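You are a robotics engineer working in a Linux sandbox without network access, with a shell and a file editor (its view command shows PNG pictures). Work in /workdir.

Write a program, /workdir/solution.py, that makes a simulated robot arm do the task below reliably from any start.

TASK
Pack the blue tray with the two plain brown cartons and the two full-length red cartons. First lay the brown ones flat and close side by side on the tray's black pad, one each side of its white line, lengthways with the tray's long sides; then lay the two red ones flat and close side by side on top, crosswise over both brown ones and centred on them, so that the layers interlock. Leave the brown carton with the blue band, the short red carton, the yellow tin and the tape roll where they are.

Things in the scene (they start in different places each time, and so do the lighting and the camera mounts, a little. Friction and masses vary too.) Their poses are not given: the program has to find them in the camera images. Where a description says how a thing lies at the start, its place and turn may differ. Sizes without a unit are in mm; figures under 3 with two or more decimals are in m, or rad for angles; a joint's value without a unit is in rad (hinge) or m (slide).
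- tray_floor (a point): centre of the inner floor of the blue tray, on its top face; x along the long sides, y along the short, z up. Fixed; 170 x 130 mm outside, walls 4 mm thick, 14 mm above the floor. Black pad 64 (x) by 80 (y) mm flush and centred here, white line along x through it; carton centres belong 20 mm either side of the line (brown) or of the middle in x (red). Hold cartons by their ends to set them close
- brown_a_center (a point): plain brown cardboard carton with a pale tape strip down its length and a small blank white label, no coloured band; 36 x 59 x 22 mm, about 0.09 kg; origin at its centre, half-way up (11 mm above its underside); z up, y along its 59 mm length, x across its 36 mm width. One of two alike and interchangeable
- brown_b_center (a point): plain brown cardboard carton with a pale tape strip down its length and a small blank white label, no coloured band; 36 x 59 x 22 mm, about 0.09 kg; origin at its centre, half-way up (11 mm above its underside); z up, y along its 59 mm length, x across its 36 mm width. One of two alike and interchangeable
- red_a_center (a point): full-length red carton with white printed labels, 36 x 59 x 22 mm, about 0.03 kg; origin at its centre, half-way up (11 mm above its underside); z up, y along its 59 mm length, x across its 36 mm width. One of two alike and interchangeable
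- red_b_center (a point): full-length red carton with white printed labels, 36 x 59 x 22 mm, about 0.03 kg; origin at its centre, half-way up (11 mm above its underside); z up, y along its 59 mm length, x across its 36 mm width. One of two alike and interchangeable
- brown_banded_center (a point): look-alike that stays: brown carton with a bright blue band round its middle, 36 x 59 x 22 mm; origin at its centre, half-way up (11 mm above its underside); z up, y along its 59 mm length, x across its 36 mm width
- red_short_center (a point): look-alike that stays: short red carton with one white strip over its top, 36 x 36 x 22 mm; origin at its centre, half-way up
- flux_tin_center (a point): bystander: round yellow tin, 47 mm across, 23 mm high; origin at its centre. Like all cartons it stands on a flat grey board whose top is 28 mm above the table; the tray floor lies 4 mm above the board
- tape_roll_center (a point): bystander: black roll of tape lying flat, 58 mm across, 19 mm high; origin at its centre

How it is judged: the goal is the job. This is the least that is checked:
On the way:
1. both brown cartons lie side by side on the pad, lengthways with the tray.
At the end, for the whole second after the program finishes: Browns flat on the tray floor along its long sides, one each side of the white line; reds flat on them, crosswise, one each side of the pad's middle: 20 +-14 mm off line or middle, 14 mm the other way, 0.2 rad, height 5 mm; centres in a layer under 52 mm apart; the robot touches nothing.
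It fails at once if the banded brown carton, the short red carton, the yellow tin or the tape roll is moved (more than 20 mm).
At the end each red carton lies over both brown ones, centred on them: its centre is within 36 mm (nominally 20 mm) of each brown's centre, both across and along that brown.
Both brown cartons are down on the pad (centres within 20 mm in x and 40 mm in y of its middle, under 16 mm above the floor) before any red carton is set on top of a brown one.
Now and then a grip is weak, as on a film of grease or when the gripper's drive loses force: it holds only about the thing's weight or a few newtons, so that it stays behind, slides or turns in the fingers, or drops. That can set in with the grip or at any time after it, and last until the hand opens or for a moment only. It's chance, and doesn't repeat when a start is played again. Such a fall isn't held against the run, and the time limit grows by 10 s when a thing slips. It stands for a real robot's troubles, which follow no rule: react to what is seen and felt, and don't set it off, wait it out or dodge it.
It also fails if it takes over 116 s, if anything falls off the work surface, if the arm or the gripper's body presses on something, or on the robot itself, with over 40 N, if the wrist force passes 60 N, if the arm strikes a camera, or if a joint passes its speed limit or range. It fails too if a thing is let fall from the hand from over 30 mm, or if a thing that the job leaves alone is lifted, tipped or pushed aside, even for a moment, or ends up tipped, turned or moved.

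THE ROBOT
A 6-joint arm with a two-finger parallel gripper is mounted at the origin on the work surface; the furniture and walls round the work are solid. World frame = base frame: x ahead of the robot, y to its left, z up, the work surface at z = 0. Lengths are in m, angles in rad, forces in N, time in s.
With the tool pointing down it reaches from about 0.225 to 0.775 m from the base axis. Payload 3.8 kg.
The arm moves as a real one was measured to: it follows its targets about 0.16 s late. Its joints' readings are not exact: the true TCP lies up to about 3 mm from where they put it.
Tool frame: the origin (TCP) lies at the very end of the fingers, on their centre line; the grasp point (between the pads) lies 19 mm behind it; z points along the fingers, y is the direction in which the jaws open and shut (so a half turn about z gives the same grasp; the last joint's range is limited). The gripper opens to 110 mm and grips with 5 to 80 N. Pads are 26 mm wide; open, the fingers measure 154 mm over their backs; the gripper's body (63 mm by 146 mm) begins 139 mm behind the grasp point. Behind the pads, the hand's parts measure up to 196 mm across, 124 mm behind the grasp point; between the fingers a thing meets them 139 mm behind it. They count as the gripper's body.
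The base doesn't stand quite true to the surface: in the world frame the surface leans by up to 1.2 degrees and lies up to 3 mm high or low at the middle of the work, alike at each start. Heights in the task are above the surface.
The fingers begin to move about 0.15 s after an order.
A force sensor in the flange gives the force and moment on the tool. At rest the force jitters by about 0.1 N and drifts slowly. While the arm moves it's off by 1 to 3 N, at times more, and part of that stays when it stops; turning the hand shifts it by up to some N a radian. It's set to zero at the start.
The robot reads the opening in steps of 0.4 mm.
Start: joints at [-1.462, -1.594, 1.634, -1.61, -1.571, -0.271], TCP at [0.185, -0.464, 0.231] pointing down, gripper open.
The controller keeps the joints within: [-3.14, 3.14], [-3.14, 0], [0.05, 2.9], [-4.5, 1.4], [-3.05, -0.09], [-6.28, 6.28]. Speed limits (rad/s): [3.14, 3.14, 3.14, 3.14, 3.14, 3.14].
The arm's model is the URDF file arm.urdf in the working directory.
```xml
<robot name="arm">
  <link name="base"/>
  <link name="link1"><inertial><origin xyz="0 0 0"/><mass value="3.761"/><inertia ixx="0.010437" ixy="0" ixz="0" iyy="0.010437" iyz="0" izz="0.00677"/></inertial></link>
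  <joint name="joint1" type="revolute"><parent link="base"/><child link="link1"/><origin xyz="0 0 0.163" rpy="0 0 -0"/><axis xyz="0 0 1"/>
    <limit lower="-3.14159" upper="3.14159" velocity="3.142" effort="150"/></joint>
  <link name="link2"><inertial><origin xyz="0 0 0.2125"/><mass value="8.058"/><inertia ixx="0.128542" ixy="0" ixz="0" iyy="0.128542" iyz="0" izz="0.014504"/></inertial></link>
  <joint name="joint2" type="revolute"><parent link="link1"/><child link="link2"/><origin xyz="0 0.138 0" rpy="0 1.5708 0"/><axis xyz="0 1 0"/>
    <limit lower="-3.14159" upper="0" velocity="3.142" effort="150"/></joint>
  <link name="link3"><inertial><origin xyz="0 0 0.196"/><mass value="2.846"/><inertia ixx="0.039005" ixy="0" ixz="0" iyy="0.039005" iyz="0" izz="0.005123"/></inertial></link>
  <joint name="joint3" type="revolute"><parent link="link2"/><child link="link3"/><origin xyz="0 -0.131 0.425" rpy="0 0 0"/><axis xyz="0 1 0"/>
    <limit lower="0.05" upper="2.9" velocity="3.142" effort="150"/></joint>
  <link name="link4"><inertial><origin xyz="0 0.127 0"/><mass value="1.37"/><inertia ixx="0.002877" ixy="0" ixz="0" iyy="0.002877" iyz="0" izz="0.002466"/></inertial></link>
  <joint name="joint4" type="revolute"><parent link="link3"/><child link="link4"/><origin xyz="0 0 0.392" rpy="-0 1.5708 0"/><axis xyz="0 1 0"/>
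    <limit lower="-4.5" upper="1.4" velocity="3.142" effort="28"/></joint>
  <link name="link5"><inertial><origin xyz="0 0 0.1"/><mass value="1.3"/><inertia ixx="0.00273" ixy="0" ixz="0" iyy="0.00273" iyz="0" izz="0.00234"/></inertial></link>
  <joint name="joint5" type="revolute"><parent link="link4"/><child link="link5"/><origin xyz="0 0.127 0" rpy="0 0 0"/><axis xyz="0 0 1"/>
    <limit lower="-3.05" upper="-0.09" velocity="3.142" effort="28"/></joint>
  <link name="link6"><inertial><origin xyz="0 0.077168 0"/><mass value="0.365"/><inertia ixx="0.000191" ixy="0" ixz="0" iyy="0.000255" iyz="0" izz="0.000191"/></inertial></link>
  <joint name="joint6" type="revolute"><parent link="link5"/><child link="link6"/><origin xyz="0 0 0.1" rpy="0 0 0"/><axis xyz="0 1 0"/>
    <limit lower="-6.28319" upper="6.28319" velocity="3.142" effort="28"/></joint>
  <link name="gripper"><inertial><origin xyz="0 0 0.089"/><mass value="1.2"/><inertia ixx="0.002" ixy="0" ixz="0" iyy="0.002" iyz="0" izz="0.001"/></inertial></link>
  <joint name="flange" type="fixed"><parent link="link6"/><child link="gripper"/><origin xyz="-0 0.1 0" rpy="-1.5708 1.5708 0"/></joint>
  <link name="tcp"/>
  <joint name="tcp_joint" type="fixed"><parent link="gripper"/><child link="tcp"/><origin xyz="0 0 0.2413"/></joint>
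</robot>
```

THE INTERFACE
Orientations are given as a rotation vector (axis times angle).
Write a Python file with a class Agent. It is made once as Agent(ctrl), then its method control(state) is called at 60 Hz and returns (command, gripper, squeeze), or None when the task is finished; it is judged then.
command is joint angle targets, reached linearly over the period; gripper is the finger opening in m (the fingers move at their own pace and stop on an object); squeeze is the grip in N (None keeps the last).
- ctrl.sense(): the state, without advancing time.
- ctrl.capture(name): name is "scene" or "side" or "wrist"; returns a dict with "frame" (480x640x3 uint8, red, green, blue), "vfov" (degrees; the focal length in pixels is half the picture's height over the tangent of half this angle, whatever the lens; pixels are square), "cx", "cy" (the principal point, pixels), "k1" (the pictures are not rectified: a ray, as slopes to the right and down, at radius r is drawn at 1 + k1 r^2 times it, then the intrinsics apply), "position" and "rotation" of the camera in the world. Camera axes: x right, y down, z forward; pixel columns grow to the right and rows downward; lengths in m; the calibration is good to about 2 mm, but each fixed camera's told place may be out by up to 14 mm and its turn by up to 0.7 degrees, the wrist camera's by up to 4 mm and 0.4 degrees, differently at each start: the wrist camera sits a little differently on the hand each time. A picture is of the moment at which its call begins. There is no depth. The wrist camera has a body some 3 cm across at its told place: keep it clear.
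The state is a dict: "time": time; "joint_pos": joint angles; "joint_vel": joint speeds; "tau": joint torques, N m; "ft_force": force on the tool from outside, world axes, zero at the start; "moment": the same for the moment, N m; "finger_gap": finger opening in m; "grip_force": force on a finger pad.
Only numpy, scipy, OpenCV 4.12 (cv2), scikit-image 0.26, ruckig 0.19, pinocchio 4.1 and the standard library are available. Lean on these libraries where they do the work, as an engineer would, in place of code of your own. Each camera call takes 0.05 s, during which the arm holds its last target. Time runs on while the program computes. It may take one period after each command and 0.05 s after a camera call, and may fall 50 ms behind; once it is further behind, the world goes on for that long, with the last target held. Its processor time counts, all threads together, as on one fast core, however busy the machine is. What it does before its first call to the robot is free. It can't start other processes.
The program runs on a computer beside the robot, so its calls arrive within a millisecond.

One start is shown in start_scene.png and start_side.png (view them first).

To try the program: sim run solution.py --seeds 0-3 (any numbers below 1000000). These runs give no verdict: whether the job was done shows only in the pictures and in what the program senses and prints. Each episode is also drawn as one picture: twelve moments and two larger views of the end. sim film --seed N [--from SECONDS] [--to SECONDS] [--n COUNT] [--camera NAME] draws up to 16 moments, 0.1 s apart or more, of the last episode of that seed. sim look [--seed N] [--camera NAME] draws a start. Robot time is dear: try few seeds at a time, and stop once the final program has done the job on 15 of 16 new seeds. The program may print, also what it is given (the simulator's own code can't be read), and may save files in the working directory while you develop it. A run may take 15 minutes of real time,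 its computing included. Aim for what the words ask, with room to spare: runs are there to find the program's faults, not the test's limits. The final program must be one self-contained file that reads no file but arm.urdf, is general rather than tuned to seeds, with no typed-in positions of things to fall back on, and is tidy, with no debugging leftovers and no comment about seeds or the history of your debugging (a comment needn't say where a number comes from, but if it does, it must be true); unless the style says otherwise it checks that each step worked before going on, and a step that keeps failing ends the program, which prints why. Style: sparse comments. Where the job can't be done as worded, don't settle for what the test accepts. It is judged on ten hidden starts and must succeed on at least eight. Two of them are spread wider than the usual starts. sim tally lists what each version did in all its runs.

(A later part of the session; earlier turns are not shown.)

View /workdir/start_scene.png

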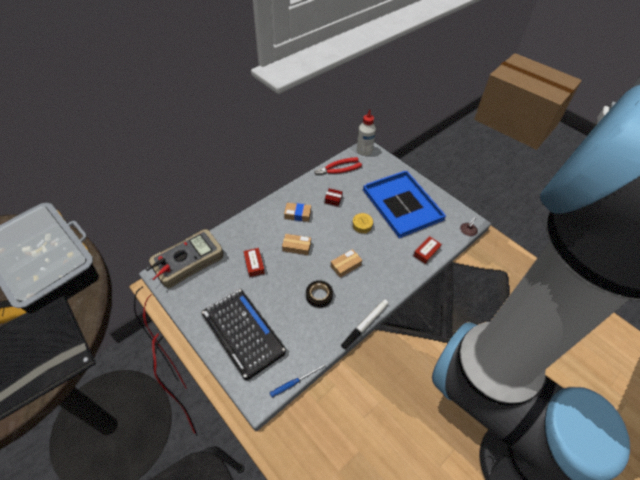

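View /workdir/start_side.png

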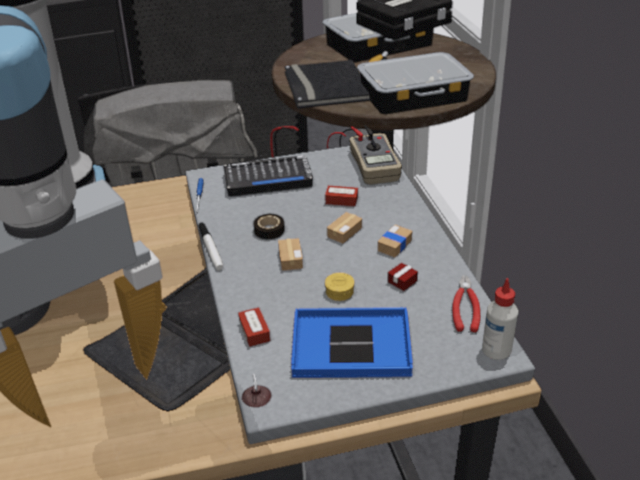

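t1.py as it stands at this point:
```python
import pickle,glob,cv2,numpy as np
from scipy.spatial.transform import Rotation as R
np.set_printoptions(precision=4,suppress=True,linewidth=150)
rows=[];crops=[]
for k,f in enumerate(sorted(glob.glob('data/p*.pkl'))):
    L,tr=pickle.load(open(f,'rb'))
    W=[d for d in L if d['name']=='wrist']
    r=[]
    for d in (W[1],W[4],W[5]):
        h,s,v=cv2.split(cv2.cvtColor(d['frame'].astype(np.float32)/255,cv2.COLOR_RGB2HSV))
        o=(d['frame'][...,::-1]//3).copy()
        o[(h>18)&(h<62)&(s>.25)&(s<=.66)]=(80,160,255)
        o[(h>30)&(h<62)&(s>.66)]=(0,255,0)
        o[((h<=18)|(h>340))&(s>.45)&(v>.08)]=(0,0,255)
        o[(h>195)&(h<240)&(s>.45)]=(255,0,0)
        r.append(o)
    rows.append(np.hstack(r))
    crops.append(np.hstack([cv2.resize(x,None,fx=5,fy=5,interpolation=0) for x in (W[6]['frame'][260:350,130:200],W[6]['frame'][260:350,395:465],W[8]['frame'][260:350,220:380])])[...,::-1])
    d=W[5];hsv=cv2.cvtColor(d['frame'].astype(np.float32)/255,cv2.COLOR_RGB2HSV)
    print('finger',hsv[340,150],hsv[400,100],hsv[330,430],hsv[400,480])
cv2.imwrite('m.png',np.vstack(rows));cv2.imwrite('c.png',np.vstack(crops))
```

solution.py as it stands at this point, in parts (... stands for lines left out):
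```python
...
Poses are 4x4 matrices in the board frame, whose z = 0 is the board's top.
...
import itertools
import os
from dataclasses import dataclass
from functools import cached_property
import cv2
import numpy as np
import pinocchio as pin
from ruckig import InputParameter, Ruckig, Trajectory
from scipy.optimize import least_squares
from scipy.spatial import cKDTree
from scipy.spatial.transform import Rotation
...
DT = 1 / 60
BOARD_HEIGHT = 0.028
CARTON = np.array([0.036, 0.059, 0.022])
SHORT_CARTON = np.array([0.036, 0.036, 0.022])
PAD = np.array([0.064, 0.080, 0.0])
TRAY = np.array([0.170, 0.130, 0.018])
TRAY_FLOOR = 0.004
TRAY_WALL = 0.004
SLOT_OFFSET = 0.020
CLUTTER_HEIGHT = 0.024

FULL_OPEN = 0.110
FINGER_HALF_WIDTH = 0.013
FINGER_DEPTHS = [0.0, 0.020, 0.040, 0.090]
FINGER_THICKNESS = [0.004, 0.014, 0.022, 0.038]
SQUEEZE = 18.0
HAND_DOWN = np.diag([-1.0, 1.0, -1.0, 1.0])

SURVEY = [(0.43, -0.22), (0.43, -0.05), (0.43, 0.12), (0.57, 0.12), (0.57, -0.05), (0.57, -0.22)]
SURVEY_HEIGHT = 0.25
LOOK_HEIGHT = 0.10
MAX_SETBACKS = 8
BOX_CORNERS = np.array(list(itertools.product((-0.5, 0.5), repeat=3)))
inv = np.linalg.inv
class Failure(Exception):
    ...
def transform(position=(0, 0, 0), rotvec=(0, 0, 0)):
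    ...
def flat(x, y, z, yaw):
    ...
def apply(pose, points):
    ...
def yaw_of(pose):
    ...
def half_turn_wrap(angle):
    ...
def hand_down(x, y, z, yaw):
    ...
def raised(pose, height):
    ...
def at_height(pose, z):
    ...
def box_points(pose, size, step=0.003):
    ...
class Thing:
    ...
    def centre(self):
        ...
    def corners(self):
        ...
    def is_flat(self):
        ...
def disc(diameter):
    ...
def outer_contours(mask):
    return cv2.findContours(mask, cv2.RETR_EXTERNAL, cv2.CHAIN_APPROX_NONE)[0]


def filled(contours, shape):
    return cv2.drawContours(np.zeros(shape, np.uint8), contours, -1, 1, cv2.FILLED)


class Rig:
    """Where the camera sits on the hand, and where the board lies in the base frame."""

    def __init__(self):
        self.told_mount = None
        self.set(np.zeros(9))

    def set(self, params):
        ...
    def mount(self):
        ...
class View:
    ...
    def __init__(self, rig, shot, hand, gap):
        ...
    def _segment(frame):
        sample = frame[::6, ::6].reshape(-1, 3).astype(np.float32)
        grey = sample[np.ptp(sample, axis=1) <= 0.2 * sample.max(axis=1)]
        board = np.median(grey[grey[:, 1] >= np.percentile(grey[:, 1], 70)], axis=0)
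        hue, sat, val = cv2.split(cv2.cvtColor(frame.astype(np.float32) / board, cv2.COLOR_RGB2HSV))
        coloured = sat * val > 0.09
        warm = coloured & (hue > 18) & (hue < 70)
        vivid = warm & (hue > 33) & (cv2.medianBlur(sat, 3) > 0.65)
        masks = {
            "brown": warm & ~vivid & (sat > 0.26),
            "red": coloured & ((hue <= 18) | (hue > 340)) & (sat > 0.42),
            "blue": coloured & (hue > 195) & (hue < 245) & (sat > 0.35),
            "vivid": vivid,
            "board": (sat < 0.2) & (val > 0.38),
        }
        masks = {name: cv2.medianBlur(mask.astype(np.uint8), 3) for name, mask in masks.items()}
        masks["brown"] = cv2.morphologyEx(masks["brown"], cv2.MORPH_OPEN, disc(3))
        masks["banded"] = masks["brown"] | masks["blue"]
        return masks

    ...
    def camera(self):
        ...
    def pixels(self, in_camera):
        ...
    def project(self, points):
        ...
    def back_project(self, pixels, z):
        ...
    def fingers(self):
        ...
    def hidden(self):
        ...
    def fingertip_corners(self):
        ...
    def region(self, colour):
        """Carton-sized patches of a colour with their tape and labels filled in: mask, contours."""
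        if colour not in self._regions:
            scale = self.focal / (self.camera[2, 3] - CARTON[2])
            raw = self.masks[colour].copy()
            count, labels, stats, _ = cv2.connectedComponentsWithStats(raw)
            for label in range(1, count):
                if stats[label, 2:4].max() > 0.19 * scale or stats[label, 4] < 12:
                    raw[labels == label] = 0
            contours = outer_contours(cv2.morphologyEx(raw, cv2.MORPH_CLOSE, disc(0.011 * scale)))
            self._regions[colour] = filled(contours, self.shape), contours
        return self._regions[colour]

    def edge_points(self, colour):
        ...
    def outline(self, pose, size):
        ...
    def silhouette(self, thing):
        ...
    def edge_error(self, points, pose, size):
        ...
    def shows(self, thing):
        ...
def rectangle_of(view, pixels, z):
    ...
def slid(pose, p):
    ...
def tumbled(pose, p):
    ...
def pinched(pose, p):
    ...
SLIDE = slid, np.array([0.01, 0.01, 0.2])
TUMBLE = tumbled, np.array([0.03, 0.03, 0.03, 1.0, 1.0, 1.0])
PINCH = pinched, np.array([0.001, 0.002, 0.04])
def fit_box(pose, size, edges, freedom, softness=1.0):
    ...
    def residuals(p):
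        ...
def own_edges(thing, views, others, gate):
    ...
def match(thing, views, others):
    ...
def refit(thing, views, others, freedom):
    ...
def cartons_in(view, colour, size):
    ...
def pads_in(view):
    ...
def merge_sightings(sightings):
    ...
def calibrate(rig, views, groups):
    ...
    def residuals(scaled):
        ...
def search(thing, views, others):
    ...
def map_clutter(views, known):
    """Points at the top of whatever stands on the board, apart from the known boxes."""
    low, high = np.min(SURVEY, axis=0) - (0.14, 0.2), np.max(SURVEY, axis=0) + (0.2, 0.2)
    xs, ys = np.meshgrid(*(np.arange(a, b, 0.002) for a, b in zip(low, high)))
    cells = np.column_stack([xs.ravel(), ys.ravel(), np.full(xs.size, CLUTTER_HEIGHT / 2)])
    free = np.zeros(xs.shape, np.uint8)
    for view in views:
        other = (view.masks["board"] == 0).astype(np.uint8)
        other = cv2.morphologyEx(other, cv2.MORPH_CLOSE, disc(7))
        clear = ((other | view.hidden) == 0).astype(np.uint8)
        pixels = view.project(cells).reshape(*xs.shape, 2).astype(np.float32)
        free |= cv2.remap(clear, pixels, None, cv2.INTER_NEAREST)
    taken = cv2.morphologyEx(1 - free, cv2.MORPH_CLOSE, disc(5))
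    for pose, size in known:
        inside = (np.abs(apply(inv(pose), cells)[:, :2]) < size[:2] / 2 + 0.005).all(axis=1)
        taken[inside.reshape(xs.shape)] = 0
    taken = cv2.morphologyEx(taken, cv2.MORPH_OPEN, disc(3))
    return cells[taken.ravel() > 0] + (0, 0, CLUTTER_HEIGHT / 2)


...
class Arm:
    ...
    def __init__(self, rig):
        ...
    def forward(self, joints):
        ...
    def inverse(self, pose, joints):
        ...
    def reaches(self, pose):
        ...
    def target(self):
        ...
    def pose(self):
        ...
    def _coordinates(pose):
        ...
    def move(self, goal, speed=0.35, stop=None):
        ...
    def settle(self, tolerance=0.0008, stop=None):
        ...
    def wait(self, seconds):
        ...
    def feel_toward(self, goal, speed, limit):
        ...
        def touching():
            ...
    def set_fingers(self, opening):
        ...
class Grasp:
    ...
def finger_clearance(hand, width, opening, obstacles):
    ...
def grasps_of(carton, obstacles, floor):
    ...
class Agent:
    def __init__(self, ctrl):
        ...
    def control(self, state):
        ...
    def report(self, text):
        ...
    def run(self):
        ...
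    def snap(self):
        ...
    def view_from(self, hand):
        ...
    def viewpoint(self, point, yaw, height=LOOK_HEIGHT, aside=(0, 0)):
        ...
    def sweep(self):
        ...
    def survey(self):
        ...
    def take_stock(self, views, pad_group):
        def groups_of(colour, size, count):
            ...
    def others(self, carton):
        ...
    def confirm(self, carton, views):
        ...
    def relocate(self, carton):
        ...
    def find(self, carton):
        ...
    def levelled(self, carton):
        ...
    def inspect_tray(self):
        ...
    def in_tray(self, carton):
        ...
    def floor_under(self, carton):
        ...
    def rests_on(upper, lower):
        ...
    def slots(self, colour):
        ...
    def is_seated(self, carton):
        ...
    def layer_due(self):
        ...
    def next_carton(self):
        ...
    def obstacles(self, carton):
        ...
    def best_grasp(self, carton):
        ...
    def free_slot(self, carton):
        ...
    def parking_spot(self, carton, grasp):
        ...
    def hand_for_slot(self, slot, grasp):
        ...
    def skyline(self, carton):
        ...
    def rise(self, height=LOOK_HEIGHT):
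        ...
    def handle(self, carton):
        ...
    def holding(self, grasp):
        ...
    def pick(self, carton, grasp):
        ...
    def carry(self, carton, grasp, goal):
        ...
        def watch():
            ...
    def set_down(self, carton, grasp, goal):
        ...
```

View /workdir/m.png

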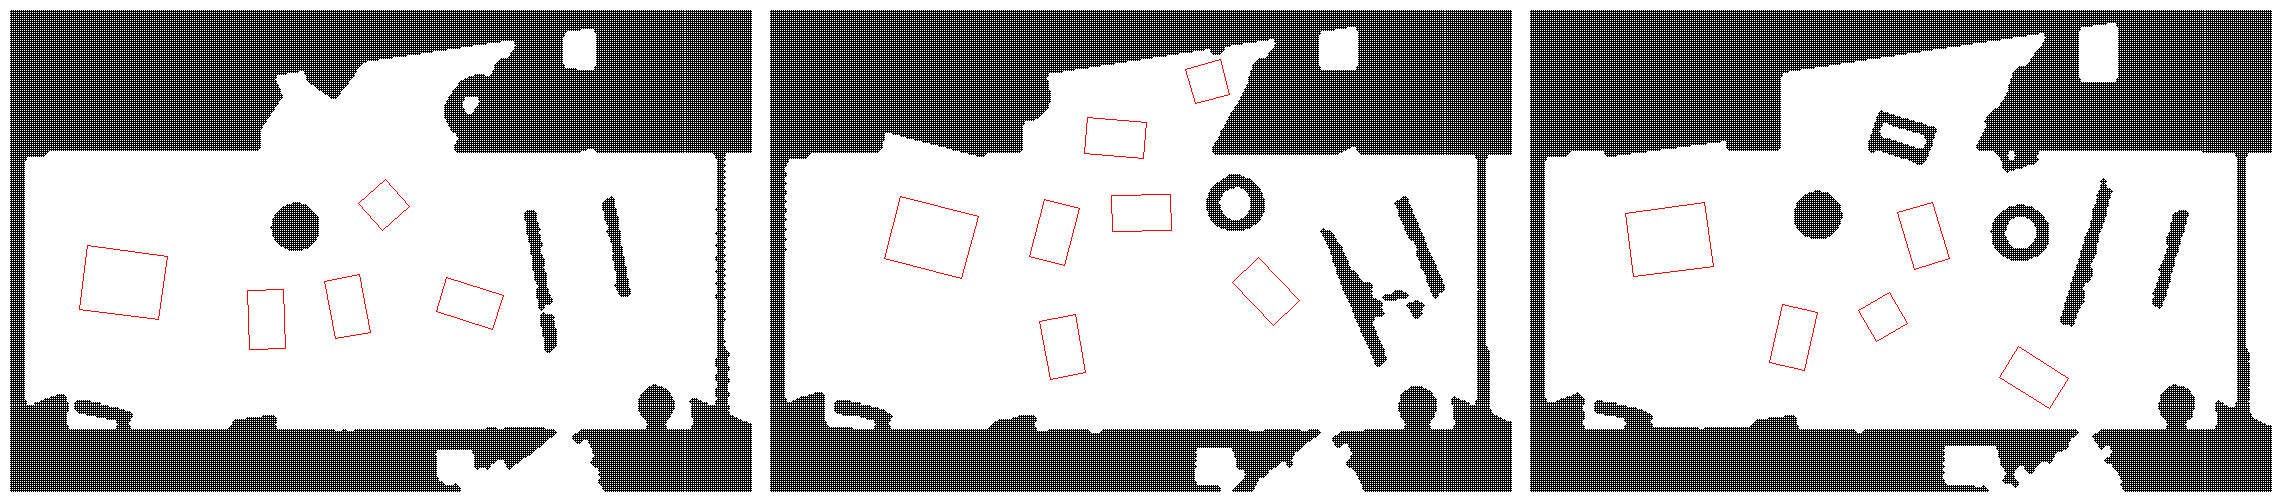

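```bash
cd /workdir; cat > off2.py <<'E'
import pickle,glob,cv2,numpy as np,time
from solution import *
T=[]
for k,f in enumerate(sorted(glob.glob('data/p*.pkl'))):
    L,tr=pickle.load(open(f,'rb'))
    W=[d for d in L if d['name']=='wrist'];rig=Rig()
    for d in (W[1],W[4],W[5]):
        v=View(rig,d,d['T'],d['gap'])
        for c in('brown','red'):
            for th,_,p in list(cartons_in(v,c,CARTON))[:1]:
                m=(v.project(th.centre[None])[0]-62).astype(int).clip(0,[640-124,480-124])
                im=cv2.resize(d['frame'][m[1]:m[1]+124,m[0]:m[0]+124,::-1],None,fx=4,fy=4,interpolation=0)
                for q in v.edge_points(c): cv2.circle(im,tuple(((q-m)*4+2).astype(int)),1,(0,255,0),-1)
                cv2.polylines(im,[((v.outline(th.pose,CARTON)-m)*4+2).astype(np.int32)],True,(255,0,0));T.append(im)
T=T[:12]
cv2.imwrite('m.png',np.vstack([np.hstack(T[i:i+4]) for i in range(0,len(T)//4*4,4)]))
E
python3 off2.py
```

View /workdir/m.png

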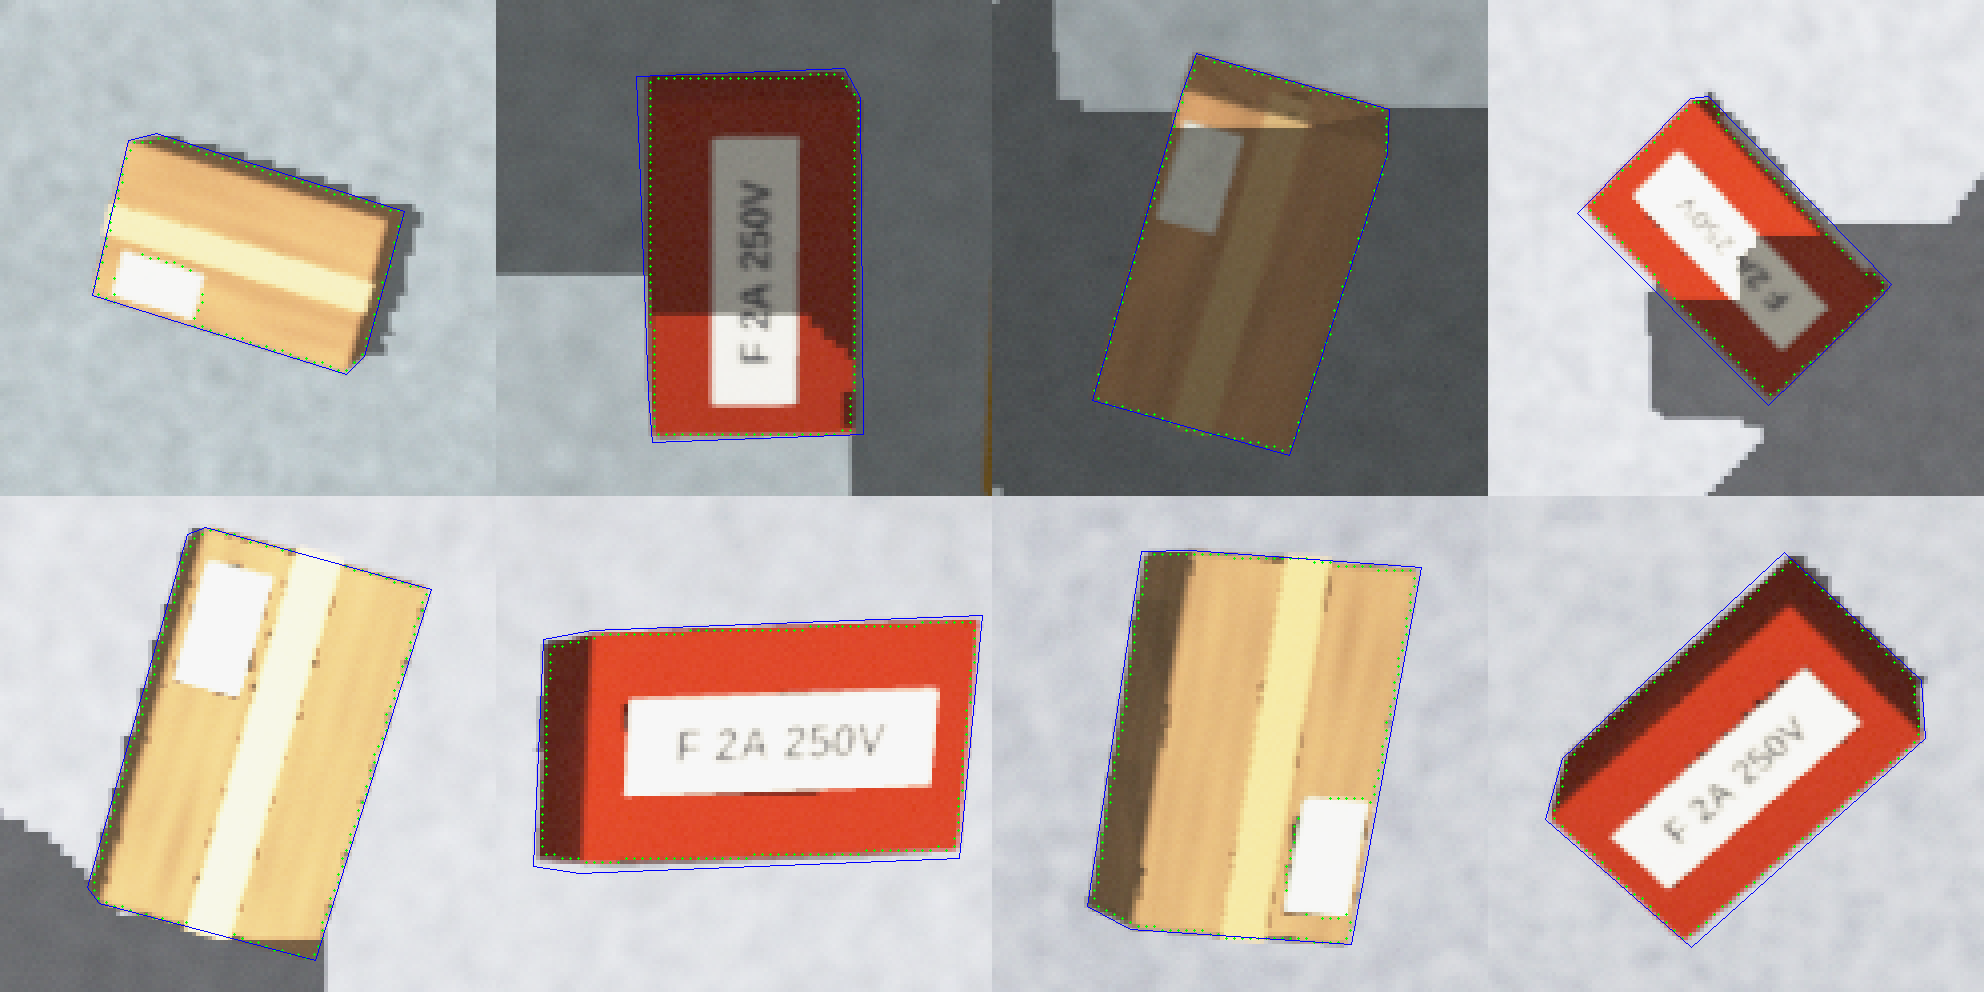

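```bash
cd /workdir; python3 - <<'E'
s=open('solution.py').read()
s=s.replace('''class Rig:''','''def without_notches(contour, depth):
    """The contour with its dents shallower than depth bridged, such as a label at an edge makes."""
    keep = np.ones(len(contour), bool)
    hull = np.sort(cv2.convexHull(contour, returnPoints=False)[:, 0])
    for first, last in zip(hull, np.append(hull[1:], hull[0] + len(contour))):
        span = np.arange(first, last + 1) % len(contour)
        points = contour[span, 0] - contour[first, 0]
        dent = np.abs(points @ (points[-1, 1], -points[-1, 0])).max() / max(np.hypot(*points[-1]), 1)
        if 2.5 < dent < depth:
            keep[span[1:-1]] = False
    return contour[keep]


class Rig:''')
s=s.replace('''            self._regions[colour] = filled''','''            contours = [without_notches(contour, 0.015 * scale) for contour in contours]
            self._regions[colour] = filled''')
s=s.replace('(hue > 340)) & (sat > 0.42)','(hue > 340)) & (sat > 0.35)')
s=s.replace('''        other = (view.masks["board"] == 0).astype(np.uint8)
        other = cv2.morphologyEx(other, cv2.MORPH_CLOSE, disc(7))
''','''        other = cv2.morphologyEx(1 - view.masks["board"], cv2.MORPH_CLOSE, disc(13))
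''')
s=s.replace('''(sat < 0.2) & (val > 0.38),''','''(sat < 0.2) & (val > 0.3) & (cv2.morphologyEx(val, cv2.MORPH_GRADIENT, disc(3)) < 0.3 * val),''')
s=s.replace("[0.004, 0.014, 0.022, 0.038]","[0.003, 0.013, 0.022, 0.039]")
open('solution.py','w').write(s)
E
cat > off3.py <<'E'
import pickle,glob,cv2,numpy as np,time
from solution import *
np.set_printoptions(precision=2,suppress=True,linewidth=150)
for k,f in enumerate(sorted(glob.glob('data/p*.pkl'))):
    L,tr=pickle.load(open(f,'rb'))
    W=[d for d in L if d['name']=='wrist'];rig=Rig()
    V=[View(rig,d,d['T'],d['gap']) for d in W[1:7]]
    G=merge_sightings(s for v in V for s in pads_in(v))
    for c,sz in(('brown',CARTON),('red',CARTON),('banded',CARTON),('red',SHORT_CARTON)): G+=merge_sightings(s for v in V for s in cartons_in(v,c,sz))
    calibrate(rig,V,G);print(rig.params*1e3)
    for th,e in G[1:]:
        if len(e)<3: continue
        r=least_squares(lambda p:np.concatenate([v.edge_error(q,raised(slid(th.pose,p),p[5]/2),th.size+p[3:6]) for v,q in e]),np.zeros(6),x_scale=.001,loss='soft_l1')
        print(th.colour,len(e),(th.size+r.x[3:])*1e3,r.fun.std())
E
python3 off3.py; python3 off1.py >/dev/null
```

View /workdir/m.png

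```text
[ -0.86  -2.86   2.35  -0.47   2.66   3.13  -0.52 -11.64  14.42]
brown 4 [35.73 58.88 22.06] 0.414231538728635
brown 3 [35.89 58.05 22.8 ] 0.35750322244833077
red 3 [33.94 57.88 22.45] 0.4021396102567643
red 5 [35.13 35.31 22.1 ] 0.36949138269479204
[ 0.03 -0.73  3.6  -0.03  1.97  0.74 -1.98 -4.39 17.18]
brown 4 [35.07 58.81 23.43] 0.37368959954232683
red 5 [33.41 57.16 23.6 ] 0.6651763173475267
red 4 [32.32 57.28 26.14] 0.573289001448554
banded 3 [35.43 57.94 24.22] 0.5011750368742672
[ 2.85 -2.63 -0.69 -2.43  1.89  1.49 -0.7  -8.8  18.77]
brown 5 [34.99 58.74 22.48] 0.4247327896522882
banded 3 [35.61 58.03 23.28] 0.45941160114192364
red 5 [35.23 35.36 21.74] 0.43530912072054906
```

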